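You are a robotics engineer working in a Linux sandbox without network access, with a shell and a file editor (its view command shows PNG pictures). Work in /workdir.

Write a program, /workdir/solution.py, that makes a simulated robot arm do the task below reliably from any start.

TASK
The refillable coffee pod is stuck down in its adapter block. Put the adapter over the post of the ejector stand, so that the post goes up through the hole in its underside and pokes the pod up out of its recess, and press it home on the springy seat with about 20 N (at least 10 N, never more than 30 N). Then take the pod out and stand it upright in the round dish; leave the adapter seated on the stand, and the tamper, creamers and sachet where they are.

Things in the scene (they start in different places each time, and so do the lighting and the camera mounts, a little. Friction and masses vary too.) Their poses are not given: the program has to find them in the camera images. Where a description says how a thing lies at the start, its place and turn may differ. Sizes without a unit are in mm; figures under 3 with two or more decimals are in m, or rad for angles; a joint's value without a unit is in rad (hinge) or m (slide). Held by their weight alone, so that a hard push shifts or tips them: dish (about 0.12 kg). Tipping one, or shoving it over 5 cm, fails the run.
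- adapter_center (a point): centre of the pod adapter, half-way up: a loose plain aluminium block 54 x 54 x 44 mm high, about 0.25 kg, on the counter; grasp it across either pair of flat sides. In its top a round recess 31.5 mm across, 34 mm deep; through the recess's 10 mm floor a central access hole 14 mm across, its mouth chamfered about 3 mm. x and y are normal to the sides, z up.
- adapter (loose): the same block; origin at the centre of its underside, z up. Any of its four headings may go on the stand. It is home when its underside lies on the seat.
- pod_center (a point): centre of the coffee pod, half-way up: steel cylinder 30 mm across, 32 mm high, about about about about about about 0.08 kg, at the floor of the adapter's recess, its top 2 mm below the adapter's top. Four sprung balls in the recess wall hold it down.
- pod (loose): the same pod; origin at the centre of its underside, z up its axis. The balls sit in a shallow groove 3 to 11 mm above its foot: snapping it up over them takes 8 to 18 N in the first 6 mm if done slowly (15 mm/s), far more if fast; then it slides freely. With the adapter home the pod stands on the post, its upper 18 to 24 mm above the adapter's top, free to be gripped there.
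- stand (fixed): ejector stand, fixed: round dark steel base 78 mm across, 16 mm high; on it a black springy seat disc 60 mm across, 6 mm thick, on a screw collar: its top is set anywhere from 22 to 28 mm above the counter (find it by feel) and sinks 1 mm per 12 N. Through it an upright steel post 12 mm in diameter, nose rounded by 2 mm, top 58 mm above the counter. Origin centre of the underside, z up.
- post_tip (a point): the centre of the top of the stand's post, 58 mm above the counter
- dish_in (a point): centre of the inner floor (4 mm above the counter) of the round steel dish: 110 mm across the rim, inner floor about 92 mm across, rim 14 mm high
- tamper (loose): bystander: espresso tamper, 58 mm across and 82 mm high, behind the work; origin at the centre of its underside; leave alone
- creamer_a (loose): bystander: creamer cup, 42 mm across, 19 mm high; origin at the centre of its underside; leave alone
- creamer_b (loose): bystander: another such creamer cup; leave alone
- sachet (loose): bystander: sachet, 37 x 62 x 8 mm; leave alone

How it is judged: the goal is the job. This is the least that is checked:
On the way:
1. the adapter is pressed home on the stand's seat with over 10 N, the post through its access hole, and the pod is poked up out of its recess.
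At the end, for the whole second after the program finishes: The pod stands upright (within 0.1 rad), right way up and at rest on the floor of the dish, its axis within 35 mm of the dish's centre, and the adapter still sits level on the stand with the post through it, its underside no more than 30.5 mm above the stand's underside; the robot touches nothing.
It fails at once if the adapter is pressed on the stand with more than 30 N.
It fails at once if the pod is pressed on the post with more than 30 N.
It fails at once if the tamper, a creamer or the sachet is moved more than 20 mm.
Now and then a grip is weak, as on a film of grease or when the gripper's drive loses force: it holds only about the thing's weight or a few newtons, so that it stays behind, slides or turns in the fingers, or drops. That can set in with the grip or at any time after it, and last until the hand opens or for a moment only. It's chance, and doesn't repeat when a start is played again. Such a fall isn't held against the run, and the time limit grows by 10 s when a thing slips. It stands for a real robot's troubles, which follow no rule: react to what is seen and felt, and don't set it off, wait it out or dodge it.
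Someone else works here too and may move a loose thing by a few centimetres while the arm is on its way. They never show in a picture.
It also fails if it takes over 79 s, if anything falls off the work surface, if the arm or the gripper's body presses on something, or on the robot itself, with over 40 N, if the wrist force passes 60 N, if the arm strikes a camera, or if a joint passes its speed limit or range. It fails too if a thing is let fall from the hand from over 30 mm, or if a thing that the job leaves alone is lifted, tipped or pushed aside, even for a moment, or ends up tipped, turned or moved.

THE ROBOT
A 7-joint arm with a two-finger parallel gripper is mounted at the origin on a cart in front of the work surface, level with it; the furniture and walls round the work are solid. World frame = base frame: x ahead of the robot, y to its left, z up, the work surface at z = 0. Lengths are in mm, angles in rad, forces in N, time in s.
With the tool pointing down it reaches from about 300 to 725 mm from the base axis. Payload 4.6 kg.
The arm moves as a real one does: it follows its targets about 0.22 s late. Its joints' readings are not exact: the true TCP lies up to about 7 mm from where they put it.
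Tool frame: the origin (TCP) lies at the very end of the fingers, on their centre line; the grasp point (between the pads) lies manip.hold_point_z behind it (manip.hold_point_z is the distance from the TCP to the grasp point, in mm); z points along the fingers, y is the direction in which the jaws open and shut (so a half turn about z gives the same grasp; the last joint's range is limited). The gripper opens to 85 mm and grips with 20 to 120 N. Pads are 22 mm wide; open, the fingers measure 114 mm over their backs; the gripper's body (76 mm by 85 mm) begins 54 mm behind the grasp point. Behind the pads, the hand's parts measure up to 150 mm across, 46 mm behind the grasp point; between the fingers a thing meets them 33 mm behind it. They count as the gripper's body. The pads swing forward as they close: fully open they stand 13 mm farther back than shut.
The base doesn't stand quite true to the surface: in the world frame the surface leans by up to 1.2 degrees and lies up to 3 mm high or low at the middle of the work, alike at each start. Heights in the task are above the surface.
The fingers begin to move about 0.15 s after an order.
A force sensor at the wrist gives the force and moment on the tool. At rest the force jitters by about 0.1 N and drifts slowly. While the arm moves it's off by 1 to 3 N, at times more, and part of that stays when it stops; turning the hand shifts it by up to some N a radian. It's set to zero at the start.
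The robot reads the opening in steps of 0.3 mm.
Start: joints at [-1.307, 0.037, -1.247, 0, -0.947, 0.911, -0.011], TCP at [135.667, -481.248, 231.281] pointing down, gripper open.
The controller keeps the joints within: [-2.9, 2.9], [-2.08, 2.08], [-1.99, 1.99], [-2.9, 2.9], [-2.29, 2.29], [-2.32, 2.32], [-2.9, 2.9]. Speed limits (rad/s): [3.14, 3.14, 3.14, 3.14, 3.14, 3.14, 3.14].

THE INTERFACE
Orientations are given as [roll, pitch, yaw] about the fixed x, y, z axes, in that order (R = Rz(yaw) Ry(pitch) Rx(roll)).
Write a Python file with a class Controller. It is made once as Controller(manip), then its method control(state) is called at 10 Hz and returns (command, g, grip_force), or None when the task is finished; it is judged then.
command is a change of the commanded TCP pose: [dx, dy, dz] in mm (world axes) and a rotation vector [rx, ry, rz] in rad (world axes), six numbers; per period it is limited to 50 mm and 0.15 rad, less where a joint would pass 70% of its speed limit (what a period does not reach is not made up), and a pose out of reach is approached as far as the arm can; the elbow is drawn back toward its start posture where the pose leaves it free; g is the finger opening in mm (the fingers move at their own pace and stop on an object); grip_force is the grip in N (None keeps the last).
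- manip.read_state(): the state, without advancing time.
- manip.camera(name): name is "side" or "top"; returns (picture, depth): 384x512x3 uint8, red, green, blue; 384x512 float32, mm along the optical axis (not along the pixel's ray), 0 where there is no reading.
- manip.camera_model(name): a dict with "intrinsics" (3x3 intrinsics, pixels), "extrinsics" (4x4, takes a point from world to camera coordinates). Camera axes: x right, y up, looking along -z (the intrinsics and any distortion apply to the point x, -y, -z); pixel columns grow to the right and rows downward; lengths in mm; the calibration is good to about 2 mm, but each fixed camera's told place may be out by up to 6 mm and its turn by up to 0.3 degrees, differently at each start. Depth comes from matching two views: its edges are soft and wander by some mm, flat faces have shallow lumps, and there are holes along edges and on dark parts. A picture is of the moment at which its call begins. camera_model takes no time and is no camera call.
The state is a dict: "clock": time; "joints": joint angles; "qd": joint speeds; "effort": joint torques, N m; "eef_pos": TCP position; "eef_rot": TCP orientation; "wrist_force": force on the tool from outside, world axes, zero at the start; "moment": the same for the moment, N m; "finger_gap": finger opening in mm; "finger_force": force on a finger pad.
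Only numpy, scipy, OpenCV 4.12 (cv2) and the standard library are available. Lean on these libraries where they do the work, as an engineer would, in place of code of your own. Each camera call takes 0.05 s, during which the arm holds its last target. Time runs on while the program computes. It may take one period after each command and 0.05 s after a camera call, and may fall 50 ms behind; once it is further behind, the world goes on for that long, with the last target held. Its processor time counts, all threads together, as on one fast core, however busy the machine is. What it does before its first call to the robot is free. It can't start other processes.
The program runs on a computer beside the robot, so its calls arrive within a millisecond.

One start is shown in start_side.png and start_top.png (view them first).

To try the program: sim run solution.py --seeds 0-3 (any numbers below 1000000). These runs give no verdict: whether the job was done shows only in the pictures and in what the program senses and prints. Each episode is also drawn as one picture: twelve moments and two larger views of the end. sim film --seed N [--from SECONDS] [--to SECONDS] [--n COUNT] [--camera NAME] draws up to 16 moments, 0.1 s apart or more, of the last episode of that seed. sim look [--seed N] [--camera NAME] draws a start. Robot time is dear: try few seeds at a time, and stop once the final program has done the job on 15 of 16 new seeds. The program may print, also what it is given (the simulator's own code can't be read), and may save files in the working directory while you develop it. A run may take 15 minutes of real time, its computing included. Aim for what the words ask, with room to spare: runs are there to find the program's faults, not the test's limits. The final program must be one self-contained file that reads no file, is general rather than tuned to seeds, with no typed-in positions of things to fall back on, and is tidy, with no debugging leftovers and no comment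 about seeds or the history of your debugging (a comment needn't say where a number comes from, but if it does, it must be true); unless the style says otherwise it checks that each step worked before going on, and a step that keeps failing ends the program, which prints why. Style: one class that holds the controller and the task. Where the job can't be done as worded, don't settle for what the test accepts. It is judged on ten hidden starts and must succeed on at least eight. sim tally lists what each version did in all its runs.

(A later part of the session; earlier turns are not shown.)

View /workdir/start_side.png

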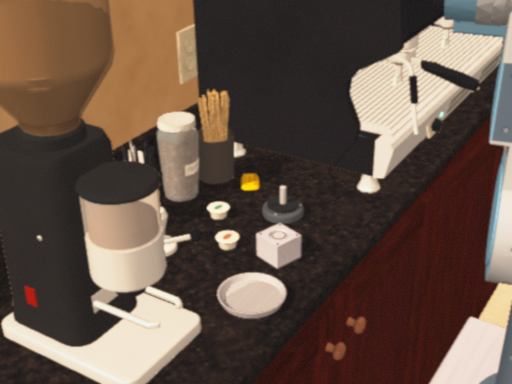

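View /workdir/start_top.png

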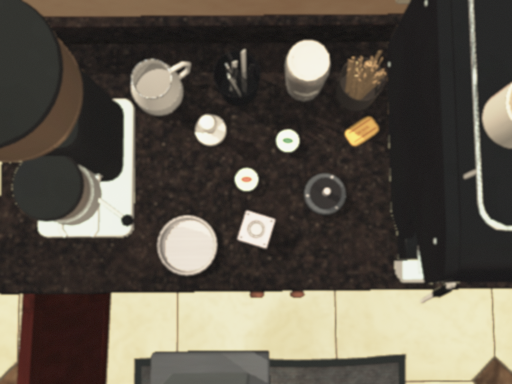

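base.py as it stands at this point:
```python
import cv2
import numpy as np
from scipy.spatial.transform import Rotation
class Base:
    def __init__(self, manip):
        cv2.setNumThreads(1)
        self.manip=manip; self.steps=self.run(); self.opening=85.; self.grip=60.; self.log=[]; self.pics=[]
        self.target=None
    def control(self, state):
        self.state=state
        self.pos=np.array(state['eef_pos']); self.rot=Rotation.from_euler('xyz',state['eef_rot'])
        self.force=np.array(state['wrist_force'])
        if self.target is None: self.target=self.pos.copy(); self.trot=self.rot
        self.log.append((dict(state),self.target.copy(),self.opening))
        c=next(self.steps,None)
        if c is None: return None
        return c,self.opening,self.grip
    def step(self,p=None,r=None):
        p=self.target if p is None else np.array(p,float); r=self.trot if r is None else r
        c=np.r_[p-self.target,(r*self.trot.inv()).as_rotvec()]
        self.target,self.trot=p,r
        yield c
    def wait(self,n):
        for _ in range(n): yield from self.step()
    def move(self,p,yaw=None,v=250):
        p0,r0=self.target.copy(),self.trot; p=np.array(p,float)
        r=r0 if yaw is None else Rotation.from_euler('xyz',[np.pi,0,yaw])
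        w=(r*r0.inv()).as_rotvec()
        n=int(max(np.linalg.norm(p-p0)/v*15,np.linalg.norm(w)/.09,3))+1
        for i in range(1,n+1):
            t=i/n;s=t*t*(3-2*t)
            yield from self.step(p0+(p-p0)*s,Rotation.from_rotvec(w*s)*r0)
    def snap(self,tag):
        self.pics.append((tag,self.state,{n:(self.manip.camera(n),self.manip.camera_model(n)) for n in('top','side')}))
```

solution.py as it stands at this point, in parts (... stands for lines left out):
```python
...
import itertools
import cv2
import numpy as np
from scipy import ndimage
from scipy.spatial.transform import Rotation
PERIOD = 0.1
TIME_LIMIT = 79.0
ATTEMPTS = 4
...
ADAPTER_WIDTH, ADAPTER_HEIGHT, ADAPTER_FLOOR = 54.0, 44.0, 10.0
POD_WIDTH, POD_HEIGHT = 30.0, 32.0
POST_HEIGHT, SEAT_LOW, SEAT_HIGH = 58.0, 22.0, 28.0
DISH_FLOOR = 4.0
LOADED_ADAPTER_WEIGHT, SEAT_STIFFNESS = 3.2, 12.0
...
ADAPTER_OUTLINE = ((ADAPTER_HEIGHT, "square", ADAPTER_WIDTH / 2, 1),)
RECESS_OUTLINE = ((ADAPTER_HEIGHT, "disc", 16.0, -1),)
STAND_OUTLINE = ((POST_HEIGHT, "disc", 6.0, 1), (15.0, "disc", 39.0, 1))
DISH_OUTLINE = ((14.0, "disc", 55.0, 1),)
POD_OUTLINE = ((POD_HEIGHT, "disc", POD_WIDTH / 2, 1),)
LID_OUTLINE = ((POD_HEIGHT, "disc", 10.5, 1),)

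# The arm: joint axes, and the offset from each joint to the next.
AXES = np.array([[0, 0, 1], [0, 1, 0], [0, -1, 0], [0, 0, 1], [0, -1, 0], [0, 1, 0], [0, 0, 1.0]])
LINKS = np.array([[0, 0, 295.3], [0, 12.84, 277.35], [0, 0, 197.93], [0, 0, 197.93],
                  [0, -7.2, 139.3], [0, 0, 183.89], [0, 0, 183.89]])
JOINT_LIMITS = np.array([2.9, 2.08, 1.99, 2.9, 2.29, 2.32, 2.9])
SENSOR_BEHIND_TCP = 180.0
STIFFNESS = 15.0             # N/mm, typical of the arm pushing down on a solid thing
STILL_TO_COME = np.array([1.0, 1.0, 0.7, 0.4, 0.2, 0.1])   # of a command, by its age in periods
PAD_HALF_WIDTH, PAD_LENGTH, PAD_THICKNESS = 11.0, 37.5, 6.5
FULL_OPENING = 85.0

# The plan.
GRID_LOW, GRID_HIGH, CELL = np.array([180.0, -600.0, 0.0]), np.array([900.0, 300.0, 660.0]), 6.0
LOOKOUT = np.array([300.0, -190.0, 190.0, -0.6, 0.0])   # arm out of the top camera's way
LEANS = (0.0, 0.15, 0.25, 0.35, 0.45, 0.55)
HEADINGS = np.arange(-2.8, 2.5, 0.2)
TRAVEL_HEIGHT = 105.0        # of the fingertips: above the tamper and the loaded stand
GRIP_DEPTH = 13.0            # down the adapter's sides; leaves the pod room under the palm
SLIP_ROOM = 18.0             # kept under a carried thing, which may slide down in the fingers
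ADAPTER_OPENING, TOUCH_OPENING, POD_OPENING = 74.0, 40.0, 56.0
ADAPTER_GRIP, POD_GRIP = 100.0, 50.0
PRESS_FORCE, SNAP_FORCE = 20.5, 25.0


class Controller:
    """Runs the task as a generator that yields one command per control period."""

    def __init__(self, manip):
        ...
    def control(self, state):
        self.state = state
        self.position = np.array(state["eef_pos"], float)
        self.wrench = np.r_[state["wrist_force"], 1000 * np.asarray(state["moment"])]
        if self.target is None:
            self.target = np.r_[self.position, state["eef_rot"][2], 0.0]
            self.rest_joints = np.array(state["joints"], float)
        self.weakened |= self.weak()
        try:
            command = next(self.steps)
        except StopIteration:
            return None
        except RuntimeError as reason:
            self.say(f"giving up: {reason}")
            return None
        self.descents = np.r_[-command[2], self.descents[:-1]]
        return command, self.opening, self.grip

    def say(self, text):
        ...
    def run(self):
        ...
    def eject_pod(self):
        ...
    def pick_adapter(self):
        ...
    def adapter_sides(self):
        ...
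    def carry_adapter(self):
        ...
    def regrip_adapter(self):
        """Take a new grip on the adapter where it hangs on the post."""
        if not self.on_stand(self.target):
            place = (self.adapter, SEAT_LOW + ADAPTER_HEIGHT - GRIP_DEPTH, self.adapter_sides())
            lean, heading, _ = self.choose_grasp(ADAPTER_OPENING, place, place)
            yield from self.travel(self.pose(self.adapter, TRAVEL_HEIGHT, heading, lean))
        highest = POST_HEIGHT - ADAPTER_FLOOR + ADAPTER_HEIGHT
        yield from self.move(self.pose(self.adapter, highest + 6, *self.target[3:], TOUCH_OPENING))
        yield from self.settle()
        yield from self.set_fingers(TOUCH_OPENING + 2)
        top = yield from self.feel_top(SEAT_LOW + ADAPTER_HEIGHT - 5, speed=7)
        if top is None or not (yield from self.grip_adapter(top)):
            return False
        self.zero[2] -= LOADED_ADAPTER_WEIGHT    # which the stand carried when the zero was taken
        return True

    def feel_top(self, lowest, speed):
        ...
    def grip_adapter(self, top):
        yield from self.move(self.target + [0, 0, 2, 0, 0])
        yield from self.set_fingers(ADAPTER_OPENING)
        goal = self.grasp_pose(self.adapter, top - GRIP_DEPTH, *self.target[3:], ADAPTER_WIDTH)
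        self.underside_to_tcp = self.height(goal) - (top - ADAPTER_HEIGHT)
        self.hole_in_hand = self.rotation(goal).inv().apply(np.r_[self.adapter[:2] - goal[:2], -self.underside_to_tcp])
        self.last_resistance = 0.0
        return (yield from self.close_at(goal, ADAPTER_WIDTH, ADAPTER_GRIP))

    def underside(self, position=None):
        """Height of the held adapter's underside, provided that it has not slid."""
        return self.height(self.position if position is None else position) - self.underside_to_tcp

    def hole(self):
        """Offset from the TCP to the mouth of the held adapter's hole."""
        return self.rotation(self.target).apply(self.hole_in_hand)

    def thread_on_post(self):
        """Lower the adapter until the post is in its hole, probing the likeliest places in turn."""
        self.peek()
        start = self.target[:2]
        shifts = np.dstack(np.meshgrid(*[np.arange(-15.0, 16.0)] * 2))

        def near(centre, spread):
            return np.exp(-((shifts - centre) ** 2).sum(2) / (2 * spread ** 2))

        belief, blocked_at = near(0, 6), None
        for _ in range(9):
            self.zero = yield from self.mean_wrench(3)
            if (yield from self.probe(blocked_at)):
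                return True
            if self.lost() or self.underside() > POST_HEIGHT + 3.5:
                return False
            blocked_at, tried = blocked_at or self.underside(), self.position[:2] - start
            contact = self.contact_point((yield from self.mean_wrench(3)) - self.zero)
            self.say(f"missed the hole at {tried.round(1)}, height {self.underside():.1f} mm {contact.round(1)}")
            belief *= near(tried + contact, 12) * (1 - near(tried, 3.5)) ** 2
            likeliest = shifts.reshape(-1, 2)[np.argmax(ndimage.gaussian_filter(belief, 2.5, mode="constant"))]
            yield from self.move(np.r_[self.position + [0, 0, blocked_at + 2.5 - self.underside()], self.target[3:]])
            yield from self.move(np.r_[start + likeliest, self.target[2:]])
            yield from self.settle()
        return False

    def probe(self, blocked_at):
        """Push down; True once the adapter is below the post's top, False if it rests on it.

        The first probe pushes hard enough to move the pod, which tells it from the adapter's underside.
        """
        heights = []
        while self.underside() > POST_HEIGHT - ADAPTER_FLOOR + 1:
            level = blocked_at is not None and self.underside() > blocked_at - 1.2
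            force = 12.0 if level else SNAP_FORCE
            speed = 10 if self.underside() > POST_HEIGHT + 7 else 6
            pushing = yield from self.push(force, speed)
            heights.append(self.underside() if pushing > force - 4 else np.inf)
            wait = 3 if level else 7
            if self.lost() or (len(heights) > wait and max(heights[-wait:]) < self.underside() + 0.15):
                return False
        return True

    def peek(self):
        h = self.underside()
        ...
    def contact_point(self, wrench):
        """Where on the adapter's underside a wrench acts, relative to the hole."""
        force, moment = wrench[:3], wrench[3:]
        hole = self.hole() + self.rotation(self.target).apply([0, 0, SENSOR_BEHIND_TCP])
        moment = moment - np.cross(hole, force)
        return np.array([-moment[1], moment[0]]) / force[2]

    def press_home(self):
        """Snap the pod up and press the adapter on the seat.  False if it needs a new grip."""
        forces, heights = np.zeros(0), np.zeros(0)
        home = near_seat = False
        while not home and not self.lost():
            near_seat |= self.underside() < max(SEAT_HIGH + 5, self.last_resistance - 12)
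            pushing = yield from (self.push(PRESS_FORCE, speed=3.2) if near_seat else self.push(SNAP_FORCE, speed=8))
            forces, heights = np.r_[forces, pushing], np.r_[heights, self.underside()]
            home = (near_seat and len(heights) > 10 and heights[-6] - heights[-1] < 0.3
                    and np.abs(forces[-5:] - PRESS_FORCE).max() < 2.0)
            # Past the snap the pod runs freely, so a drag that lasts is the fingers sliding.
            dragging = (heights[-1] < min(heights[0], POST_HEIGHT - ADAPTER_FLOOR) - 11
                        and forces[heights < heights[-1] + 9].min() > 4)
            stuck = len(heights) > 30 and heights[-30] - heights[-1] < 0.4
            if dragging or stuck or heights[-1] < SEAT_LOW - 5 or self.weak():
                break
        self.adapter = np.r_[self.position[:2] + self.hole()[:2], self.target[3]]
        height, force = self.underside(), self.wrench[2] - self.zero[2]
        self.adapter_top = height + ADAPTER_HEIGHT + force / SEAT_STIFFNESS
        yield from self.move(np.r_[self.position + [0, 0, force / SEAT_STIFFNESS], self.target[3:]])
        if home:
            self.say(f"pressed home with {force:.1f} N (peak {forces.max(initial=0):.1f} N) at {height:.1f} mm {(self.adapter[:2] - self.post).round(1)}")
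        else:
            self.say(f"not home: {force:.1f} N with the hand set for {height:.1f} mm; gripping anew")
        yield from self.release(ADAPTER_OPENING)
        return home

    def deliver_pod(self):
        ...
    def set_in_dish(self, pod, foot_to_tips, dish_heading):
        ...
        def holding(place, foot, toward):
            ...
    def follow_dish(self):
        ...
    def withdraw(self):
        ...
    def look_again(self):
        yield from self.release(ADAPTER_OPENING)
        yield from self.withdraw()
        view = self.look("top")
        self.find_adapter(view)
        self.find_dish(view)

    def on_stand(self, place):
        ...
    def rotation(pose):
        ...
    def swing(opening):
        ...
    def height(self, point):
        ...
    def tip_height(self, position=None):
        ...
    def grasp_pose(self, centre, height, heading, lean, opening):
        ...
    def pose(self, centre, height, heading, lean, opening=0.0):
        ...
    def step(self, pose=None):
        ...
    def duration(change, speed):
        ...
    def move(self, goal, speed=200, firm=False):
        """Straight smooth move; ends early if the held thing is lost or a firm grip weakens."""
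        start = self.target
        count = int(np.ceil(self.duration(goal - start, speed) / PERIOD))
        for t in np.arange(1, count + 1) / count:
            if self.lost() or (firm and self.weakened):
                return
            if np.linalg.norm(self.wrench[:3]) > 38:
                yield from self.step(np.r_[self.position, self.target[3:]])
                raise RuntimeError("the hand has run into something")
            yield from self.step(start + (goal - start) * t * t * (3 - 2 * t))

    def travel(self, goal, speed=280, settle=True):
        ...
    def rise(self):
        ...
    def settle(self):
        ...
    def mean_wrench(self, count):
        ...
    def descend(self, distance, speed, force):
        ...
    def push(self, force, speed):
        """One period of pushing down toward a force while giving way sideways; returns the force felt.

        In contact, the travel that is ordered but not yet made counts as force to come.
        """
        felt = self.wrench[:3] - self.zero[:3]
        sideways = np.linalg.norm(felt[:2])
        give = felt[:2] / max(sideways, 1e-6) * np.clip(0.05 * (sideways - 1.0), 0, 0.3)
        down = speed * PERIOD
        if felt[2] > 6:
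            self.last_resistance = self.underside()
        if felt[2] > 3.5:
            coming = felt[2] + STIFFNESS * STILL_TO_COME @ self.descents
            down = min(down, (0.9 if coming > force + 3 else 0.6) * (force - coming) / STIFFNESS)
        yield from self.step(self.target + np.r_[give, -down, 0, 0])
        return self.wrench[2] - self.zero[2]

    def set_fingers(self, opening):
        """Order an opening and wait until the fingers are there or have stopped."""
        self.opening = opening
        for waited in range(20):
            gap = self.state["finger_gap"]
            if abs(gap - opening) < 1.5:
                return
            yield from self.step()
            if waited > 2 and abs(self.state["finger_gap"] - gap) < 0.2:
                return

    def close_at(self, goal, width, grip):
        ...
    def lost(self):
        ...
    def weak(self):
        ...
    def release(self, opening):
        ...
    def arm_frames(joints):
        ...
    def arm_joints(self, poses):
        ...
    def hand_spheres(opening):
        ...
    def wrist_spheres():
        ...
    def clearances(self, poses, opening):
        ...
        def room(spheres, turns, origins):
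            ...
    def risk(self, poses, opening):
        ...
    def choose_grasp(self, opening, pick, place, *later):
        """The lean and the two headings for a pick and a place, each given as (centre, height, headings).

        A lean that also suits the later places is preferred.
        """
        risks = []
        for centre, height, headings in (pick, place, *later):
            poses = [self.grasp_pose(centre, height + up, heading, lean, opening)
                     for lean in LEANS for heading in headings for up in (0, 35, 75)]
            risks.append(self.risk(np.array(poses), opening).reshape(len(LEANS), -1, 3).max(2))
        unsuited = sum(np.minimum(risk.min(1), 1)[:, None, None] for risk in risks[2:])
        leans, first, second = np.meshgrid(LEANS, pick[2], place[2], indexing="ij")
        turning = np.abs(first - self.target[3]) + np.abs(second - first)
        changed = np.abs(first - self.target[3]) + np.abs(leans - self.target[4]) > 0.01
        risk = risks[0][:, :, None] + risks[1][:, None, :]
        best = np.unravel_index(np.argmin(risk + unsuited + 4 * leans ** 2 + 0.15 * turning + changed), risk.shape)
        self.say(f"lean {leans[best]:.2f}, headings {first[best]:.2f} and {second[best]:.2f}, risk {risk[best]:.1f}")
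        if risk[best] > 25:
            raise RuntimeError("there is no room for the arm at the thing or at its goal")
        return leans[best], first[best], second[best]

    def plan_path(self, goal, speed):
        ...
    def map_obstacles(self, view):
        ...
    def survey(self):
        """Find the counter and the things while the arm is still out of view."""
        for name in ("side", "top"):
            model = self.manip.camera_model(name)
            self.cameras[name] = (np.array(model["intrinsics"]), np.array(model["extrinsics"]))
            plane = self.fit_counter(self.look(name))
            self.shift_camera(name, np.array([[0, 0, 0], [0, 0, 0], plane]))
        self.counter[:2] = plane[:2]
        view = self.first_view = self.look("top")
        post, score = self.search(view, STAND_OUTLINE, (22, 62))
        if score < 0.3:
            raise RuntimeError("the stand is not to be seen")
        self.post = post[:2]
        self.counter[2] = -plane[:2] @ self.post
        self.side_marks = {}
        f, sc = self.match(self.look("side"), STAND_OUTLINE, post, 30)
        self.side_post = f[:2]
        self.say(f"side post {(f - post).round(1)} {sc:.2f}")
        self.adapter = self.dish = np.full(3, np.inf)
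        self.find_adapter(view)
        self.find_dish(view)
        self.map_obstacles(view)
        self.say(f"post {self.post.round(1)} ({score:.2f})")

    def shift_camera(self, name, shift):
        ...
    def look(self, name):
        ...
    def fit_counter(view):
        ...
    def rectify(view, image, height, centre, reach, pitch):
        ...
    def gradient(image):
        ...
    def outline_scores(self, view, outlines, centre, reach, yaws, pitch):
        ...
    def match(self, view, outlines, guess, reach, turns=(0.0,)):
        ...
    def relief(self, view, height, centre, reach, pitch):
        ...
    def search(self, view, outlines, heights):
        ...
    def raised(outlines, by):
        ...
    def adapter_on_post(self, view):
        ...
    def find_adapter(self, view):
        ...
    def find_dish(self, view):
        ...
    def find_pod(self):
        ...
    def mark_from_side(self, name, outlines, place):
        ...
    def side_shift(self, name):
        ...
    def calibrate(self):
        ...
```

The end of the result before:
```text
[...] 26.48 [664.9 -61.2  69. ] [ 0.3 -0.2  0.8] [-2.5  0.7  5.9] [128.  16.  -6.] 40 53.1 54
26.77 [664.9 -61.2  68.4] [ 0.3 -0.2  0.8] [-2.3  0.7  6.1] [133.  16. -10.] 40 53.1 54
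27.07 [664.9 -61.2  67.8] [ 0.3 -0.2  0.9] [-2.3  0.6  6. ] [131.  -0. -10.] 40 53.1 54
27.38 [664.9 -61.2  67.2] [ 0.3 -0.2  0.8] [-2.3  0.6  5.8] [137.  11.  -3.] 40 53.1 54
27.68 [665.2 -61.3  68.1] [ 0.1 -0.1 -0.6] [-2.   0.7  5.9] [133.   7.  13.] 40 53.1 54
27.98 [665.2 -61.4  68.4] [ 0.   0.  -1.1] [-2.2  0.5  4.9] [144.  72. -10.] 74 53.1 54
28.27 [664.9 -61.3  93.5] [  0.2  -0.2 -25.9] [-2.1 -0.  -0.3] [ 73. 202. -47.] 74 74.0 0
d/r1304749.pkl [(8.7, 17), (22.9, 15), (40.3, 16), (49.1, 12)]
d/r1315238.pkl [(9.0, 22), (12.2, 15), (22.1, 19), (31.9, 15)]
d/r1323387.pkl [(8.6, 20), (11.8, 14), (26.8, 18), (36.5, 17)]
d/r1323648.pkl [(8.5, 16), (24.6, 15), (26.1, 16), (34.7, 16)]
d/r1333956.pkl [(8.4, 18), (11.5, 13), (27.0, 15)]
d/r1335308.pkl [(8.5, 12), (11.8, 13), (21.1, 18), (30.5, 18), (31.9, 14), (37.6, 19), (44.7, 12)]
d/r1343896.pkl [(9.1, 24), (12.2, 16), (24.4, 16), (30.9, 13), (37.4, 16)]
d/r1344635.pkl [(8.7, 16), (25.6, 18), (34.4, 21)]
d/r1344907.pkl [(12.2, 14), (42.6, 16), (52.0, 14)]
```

```bash
cd /workdir; cat solution.py tail.py > ex4.py; cat >> ex4.py <<'E'
_D=Controller
class Controller(_D):
    def thread_on_post(s):
        s.peek();t0=s.target.copy();t0[2]-=14
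        offs=[(0,0)]+[(k*a,k*b) for a,b in((1,0),(-1,0),(0,1),(0,-1)) for k in(2.5,4.5,6.5)]
        for o in offs:
            yield from s.move(t0+[*o,0,0,0]);yield from s.settle();z=yield from s.mean_wrench(2);tr=[]
            while s.underside()>52 and s.wrench[2]-z[2]<6:
                yield from s.step(s.target-[0,0,.6,0,0]);tr.append(np.r_[s.underside(),s.wrench[:3]-z[:3]])
            tr=np.array(tr);k=np.argmax(np.linalg.norm(tr[:,1:3],axis=1));c=np.flatnonzero(np.linalg.norm(tr[:,1:],axis=1)>.8)
            print(o,'first',tr[c[0],0].round(1) if len(c) else None,'maxlat',tr[k].round(1),'end',tr[-1].round(1))
            yield from s.move(np.r_[s.target[:2],t0[2:]])
        raise RuntimeError('end')
E
sim run ex4.py --seeds 5 | tail -22;  sim run ex4.py --seeds 0 | tail -22
```

```text
      6.2 s  side shift adapter [-0.2 -0.4  0. ] (0.49)
      8.5 s  adapter top felt at 46.3 mm
     12.0 s  gripped 51.8 mm with 105 N
     17.4 s  peek top [2.5 1.1] 0.33
     17.4 s  peek side [0.5 1.3] 0.24
    (0, 0) first 58.2 maxlat [58.  -2.3  0.2 10.3] end [58.  -2.3  0.2 10.3]
    (2.5, 0.0) first 58.3 maxlat [58.3 -1.2 -0.1  6.3] end [58.3 -1.2 -0.1  6.3]
    (4.5, 0.0) first 58.3 maxlat [58.3 -2.4 -0.1 13. ] end [58.3 -2.4 -0.1 13. ]
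    (6.5, 0.0) first 58.4 maxlat [58.4 -0.9 -0.3  6. ] end [58.4 -0.9 -0.3  6. ]
    (-2.5, 0.0) first 58.1 maxlat [53.3  3.5 -3.8  0.7] end [51.5  2.9 -3.7  1.3]
    (-4.5, 0.0) first 58.2 maxlat [58.1 -2.2 -0.1 12.8] end [58.1 -2.2 -0.1 12.8]
    (-6.5, 0.0) first 58.2 maxlat [58.2 -1.2 -0.1  6.2] end [58.2 -1.2 -0.1  6.2]
    (0.0, 2.5) first 58.4 maxlat [58.4 -1.1 -0.1  6.2] end [58.4 -1.1 -0.1  6.2]
    (0.0, 4.5) first 58.4 maxlat [58.4 -1.8 -0.   7.6] end [58.4 -1.8 -0.   7.6]
    (0.0, 6.5) first 58.5 maxlat [58.5 -1.6  0.1  7.9] end [58.5 -1.6  0.1  7.9]
    (0.0, -2.5) first 58.1 maxlat [57.9 -1.9 -0.4  8.5] end [57.9 -1.9 -0.4  8.5]
    (0.0, -4.5) first 58.1 maxlat [58.  -2.3 -0.3 10.9] end [58.  -2.3 -0.3 10.9]
    (0.0, -6.5) first 58.1 maxlat [58.  -2.  -0.1 11. ] end [58.  -2.  -0.1 11. ]
     45.8 s  giving up: end
    log 1335308
seed 5 drawn, picture: /workdir/pics/film_44_5.png
1 run
     19.4 s  side shift adapter [-0.7 -0.1  0. ] (0.31)
     22.0 s  adapter top felt at 44.1 mm
     25.1 s  gripped 51.3 mm with 105 N
     27.8 s  peek top [-10.5   1. ] 0.15
     27.8 s  peek side [-1.5  3.1] 0.26
    (0, 0) first 57.5 maxlat [51.5  0.8 -2.7  0.8] end [51.5  0.8 -2.7  0.8]
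    (2.5, 0.0) first 59.1 maxlat [59.1 -1.4  1.7 10.1] end [59.1 -1.4  1.7 10.1]
    (4.5, 0.0) first 59.2 maxlat [59.2 -1.6  2.  12.6] end [59.2 -1.6  2.  12.6]
    (6.5, 0.0) first 59.2 maxlat [59.2 -1.9  2.3 13.5] end [59.2 -1.9  2.3 13.5]
    (-2.5, 0.0) first 59.1 maxlat [59.1 -2.3  1.2 12.3] end [59.1 -2.3  1.2 12.3]
    (-4.5, 0.0) first 59.3 maxlat [59.2 -2.4  1.1 14.1] end [59.2 -2.4  1.1 14.1]
    (-6.5, 0.0) first 59.3 maxlat [59.2 -2.7  0.9 14.9] end [59.2 -2.7  0.9 14.9]
    (0.0, 2.5) first 59.1 maxlat [59.1 -1.5  1.6 11.9] end [59.1 -1.5  1.6 11.9]
    (0.0, 4.5) first 59.2 maxlat [59.2 -2.1  2.1 12.7] end [59.2 -2.1  2.1 12.7]
    (0.0, 6.5) first 59.2 maxlat [59.2 -1.5  1.9 13. ] end [59.2 -1.5  1.9 13. ]
    (0.0, -2.5) first 58.8 maxlat [51.4  1.6  3.9  0.8] end [51.4  1.6  3.9  0.8]
    (0.0, -4.5) first 59.1 maxlat [59.1 -2.7  0.8 12.6] end [59.1 -2.7  0.8 12.6]
    (0.0, -6.5) first 59.2 maxlat [59.2 -2.7  0.6 14.7] end [59.2 -2.7  0.6 14.7]
     55.7 s  giving up: end
    log 1315238
seed 0 drawn, picture: /workdir/pics/film_45_0.png
1 run
```

```bash
cd /workdir; python3 - <<'E'
exec(open('ed.py').read())
between("    def hole(self)","    def press_home",'''    def thread_on_post(self):
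        """Lower the adapter until the post is in its hole, sliding it in a spiral where it misses."""
        self.zero = yield from self.mean_wrench(3)
        angles = np.sqrt(4 * np.pi / SPIRAL_PITCH * np.arange(3, 110, SPIRAL_SPEED * PERIOD))
        spiral = iter(self.target[:2] + (SPIRAL_PITCH / (2 * np.pi) * angles * [np.cos(angles), np.sin(angles)]).T)
        while not (yield from self.bear_down()):
            if self.lost() or self.underside() > POST_HEIGHT + 4:
                return False
            self.say(f"resting on the post at {self.underside():.1f} mm: feeling for the hole")
            if not (yield from self.slide_along(spiral)):
                return False
        return True

    def bear_down(self):
        """Push down; True once the post is in the hole, False if the adapter stays on top of it.

        The push is enough to move the pod, which is met early if the adapter hangs low in the fingers.
        """
        heights = []
        while self.underside() > POST_HEIGHT - ADAPTER_FLOOR + 1:
            pushing = yield from self.push(SNAP_FORCE - 2, speed=10 if self.underside() > POST_HEIGHT + 8 else 6)
            heights.append(self.underside() if pushing > SNAP_FORCE - 6 else np.inf)
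            if self.lost() or (len(heights) > 6 and max(heights[-6:]) < self.underside() + 0.2):
                return False
        return True

    def slide_along(self, places):
        """Slide the adapter over the post's top; True when it dips, False when the places run out."""
        heights = [self.underside()] * 10
        for place in places:
            yield from self.push(SLIDE_FORCE, speed=4, place=place)
            heights.append(self.underside())
            if self.lost():
                return False
            if heights[-1] < np.median(heights[-10:]) - 0.4 or np.linalg.norm(self.wrench[:2] - self.zero[:2]) > 15:
                yield from self.push(SLIDE_FORCE, speed=4, place=self.position[:2])
                return True
        return False

''')
rep('''        self.hole_in_hand = self.rotation(goal).inv().apply(np.r_[self.adapter[:2] - goal[:2], -self.underside_to_tcp])
''','''        self.axis_behind_tcp = np.linalg.norm(self.adapter[:2] - goal[:2])
''')
between("        self.adapter = np.r_[self.position","        yield from self.release(ADAPTER_OPENING)\n        return home",'''        heading, height, force = self.target[3], self.underside(), self.wrench[2] - self.zero[2]
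        self.adapter = np.r_[self.position[:2] - self.axis_behind_tcp * np.array([np.cos(heading), np.sin(heading)]), heading]
        if home:
            self.say(f"pressed home with {force:.1f} N (peak {forces.max():.1f} N) at {height:.1f} mm {(self.adapter[:2] - self.post).round(1)}")
            self.adapter_top = height + force / SEAT_STIFFNESS + ADAPTER_HEIGHT
        else:
            self.say(f"not home: {force:.1f} N with the hand set for {height:.1f} mm; gripping anew")
            self.adapter_top = heights[forces < 3].min(initial=POST_HEIGHT - ADAPTER_FLOOR) + ADAPTER_HEIGHT
        yield from self.move(np.r_[self.position + [0, 0, force / SEAT_STIFFNESS], self.target[3:]])
''')
rep('''            yield from self.travel(self.pose(self.adapter, TRAVEL_HEIGHT, heading, lean))
        highest = POST_HEIGHT - ADAPTER_FLOOR + ADAPTER_HEIGHT
        yield from self.move(self.pose(self.adapter, highest + 6, *self.target[3:], TOUCH_OPENING))
''','''            yield from self.travel(self.pose(self.adapter, TRAVEL_HEIGHT, heading, lean))
            self.adapter_top = POST_HEIGHT - ADAPTER_FLOOR + ADAPTER_HEIGHT
        above = max(self.adapter_top, SEAT_HIGH + ADAPTER_HEIGHT) + 7
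        yield from self.move(self.pose(self.adapter, above, *self.target[3:], TOUCH_OPENING))
''')
between("    def push(","    def set_fingers",'''    def push(self, force, speed, place=None):
        """One period of pushing down toward a force; returns the force felt.

        The hand goes to the given x and y, or else gives way sideways.  In contact,
        travel that is ordered but not yet made counts as force to come.
        """
        felt = self.wrench[:3] - self.zero[:3]
        if place is None:
            sideways = np.linalg.norm(felt[:2])
            place = self.target[:2] + felt[:2] / max(sideways, 1e-6) * np.clip(0.05 * (sideways - 1.0), 0, 0.3)
        if felt[2] > 6:
            self.last_resistance = self.underside()
        down = speed * PERIOD
        if felt[2] > 3.5:
            coming = felt[2] + STIFFNESS * STILL_TO_COME @ self.descents
            down = min(down, 0.8 * (force - coming) / STIFFNESS)
        yield from self.step(np.r_[place, self.target[2] - down, self.target[3:]])
        return self.wrench[2] - self.zero[2]

''')
rep("STIFFNESS = 15.0 ","STIFFNESS = 13.0 ")
rep("SENSOR_BEHIND_TCP = 180.0\n","")
rep("PRESS_FORCE, SNAP_FORCE = 20.5, 25.0","PRESS_FORCE, SNAP_FORCE, SLIDE_FORCE = 21.5, 24.5, 11.0\nSPIRAL_PITCH, SPIRAL_SPEED = 2.8, 6.0")
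rep("np.abs(forces[-5:] - PRESS_FORCE).max() < 2.0)","np.abs(forces[-5:] - PRESS_FORCE).max() < 3.0)")
rep("stuck = len(heights) > 30 and heights[-30] - heights[-1] < 0.4","stuck = len(heights) > 50 and heights[-50] - heights[-1] < 0.4")
rep("0.15 * turning + changed","0.15 * turning + 2 * changed")
between('''        f, sc = self.match(self.look("side"), STAND''',"        self.adapter = self.dish","")
s=s.replace("self.wrench[:3] - self.zero[:3]","self.force - self.zero").replace("self.wrench[:3]","self.force")
rep('self.wrench = np.r_[state["wrist_force"], 1000 * np.asarray(state["moment"])]','self.force = np.array(state["wrist_force"], float)')
s=s.replace("self.wrench","self.force").replace("mean_wrench","mean_force")
save()
E
cat solution.py tail.py > ex5.py; cat >> ex5.py <<'E'
_D=Controller
class Controller(_D):
    def thread_on_post(s):
        a=s._id%628/100
        yield from s.move(s.target+[4.5*np.cos(a),4.5*np.sin(a),0,0,0]);yield from s.settle();s.say(f'offset angle {a}')
        return (yield from super().thread_on_post())
E
cat > f.sh <<'E'
grep -v "side adapter\|side dish\|on post sc\|over post\| 0.0 s \|drawn\|printed"
E
sim run ex5.py --seeds 0,5,7,10 | sh f.sh
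```

```text
seed 0: ran (46.89 s, 0.44 s of it while the program computed)
  peaks (forces smoothed over 0.04 s; joint_speed as a share of its limit): {'wrist_N': 27.33, 'joint_speed': 0.52}
      4.2 s  the top camera is off by [-0.6  1.4] mm (0.57)
      4.2 s  lean 0.00, headings -2.17 and -2.20, risk 0.0
      6.8 s  side shift adapter [-1.4 -0.3  0. ] (0.32)
      8.7 s  adapter top felt at 49.4 mm
     11.8 s  gripped 51.3 mm with 105 N
     15.2 s  offset angle 2.06
     18.6 s  resting on the post at 59.1 mm: feeling for the hole
     32.4 s  pressed home with 19.5 N (peak 19.5 N) at 24.1 mm [ 1.  -0.5]
     33.1 s  lean 0.00, headings -2.20 and -2.20, risk 0.0
     35.0 s  gripped 28.0 mm with 49 N
     35.7 s  side shift dish [-0.3  0.3  0. ] (0.71)
     38.6 s  side shift dish [-0.7  1.1  0. ] (0.59)
     42.0 s  pod set down 0.8 mm above the expected floor
     45.5 s  dish [ 635.7 -135.4    0. ] (0.68)
     45.5 s  pod [-0.1 -1.3  0. ] bump 810 lid 0.55
     45.5 s  done: the pod stands in the dish and the adapter sits on the stand
    log 1315238
seed 5: ran (49.54 s, 0.39 s of it while the program computed)
  peaks (forces smoothed over 0.04 s; joint_speed as a share of its limit): {'wrist_N': 20.59, 'joint_speed': 0.52}
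      4.1 s  the top camera is off by [-5.5  2. ] mm (0.63)
      4.1 s  lean 0.55, headings -2.36 and 0.80, risk 0.0
      6.2 s  side shift adapter [-0.1 -0.4  0. ] (0.49)
      8.4 s  adapter top felt at 46.3 mm
     11.9 s  gripped 51.8 mm with 105 N
     18.0 s  offset angle 1.8
     21.7 s  resting on the post at 58.3 mm: feeling for the hole
     35.6 s  pressed home with 20.1 N (peak 21.2 N) at 21.9 mm [-1.3 -0.4]
     36.3 s  lean 0.55, headings 0.80 and 0.80, risk 0.0
     38.2 s  gripped 27.8 mm with 49 N
     38.9 s  side shift dish [ 0.7 -0.6  0. ] (0.73)
     41.7 s  side shift dish [0.1 0.4 0. ] (0.64)
     45.1 s  pod set down -0.2 mm above the expected floor
     48.1 s  dish [ 508.8 -190.9    0. ] (0.73)
     48.1 s  pod [2.9 3.4 0. ] bump 633 lid 0.49
     48.1 s  done: the pod stands in the dish and the adapter sits on the stand
    log 1335308
seed 7: ran (49.69 s, 0.44 s of it while the program computed)
  peaks (forces smoothed over 0.04 s; joint_speed as a share of its limit): {'wrist_N': 19.64, 'joint_speed': 0.65}
      4.2 s  the top camera is off by [-2.6  1.9] mm (0.64)
      4.2 s  lean 0.45, headings -1.09 and 0.20, risk 3.1
      6.8 s  side shift adapter [ 1.  -0.3  0. ] (0.39)
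      8.7 s  adapter top felt at 48.8 mm
     12.1 s  gripped 51.8 mm with 105 N
     17.2 s  offset angle 1.72
     21.3 s  resting on the post at 56.9 mm: feeling for the hole
     35.8 s  pressed home with 19.2 N (peak 19.2 N) at 20.9 mm [-1.1  0.1]
     36.5 s  lean 0.45, headings 0.20 and 1.00, risk 0.0
     38.4 s  gripped 27.8 mm with 49 N
     39.1 s  side shift dish [-0.1  0.4  0. ] (0.55)
     41.6 s  side shift dish [-0.2  0.6  0. ] (0.61)
     45.3 s  pod set down -1.7 mm above the expected floor
     48.3 s  dish [493.2 -77.6   0. ] (0.68)
     48.3 s  pod [2. 2. 0.] bump 620 lid 0.47
     48.3 s  done: the pod stands in the dish and the adapter sits on the stand
    log 1312692
seed 10: ran (49.48 s, 0.43 s of it while the program computed)
  peaks (forces smoothed over 0.04 s; joint_speed as a share of its limit): {'wrist_N': 25.83, 'joint_speed': 0.51}
      4.2 s  the top camera is off by [-5.5  4.8] mm (0.62)
      4.2 s  lean 0.15, headings -1.16 and -1.20, risk 0.0
      6.5 s  side shift adapter [-1.   2.6  0. ] (0.40)
      8.5 s  adapter top felt at 48.9 mm
     11.7 s  gripped 51.5 mm with 105 N
     14.9 s  offset angle 5.01
     18.6 s  resting on the post at 58.9 mm: feeling for the hole
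     35.2 s  pressed home with 19.3 N (peak 19.3 N) at 23.0 mm [0.4 2.1]
     35.9 s  lean 0.15, headings -1.20 and -1.20, risk 0.0
     37.8 s  gripped 28.0 mm with 49 N
     38.5 s  side shift dish [-0.4  0.7  0. ] (0.54)
     41.2 s  side shift dish [-0.9  1.   0. ] (0.48)
     44.8 s  pod set down -0.8 mm above the expected floor
     48.1 s  dish [554.8 -29.5   0. ] (0.75)
     48.1 s  pod [ 0.7 -4.8  0. ] bump 770 lid 0.53
     48.1 s  done: the pod stands in the dish and the adapter sits on the stand
    log 1343793
4 run
```

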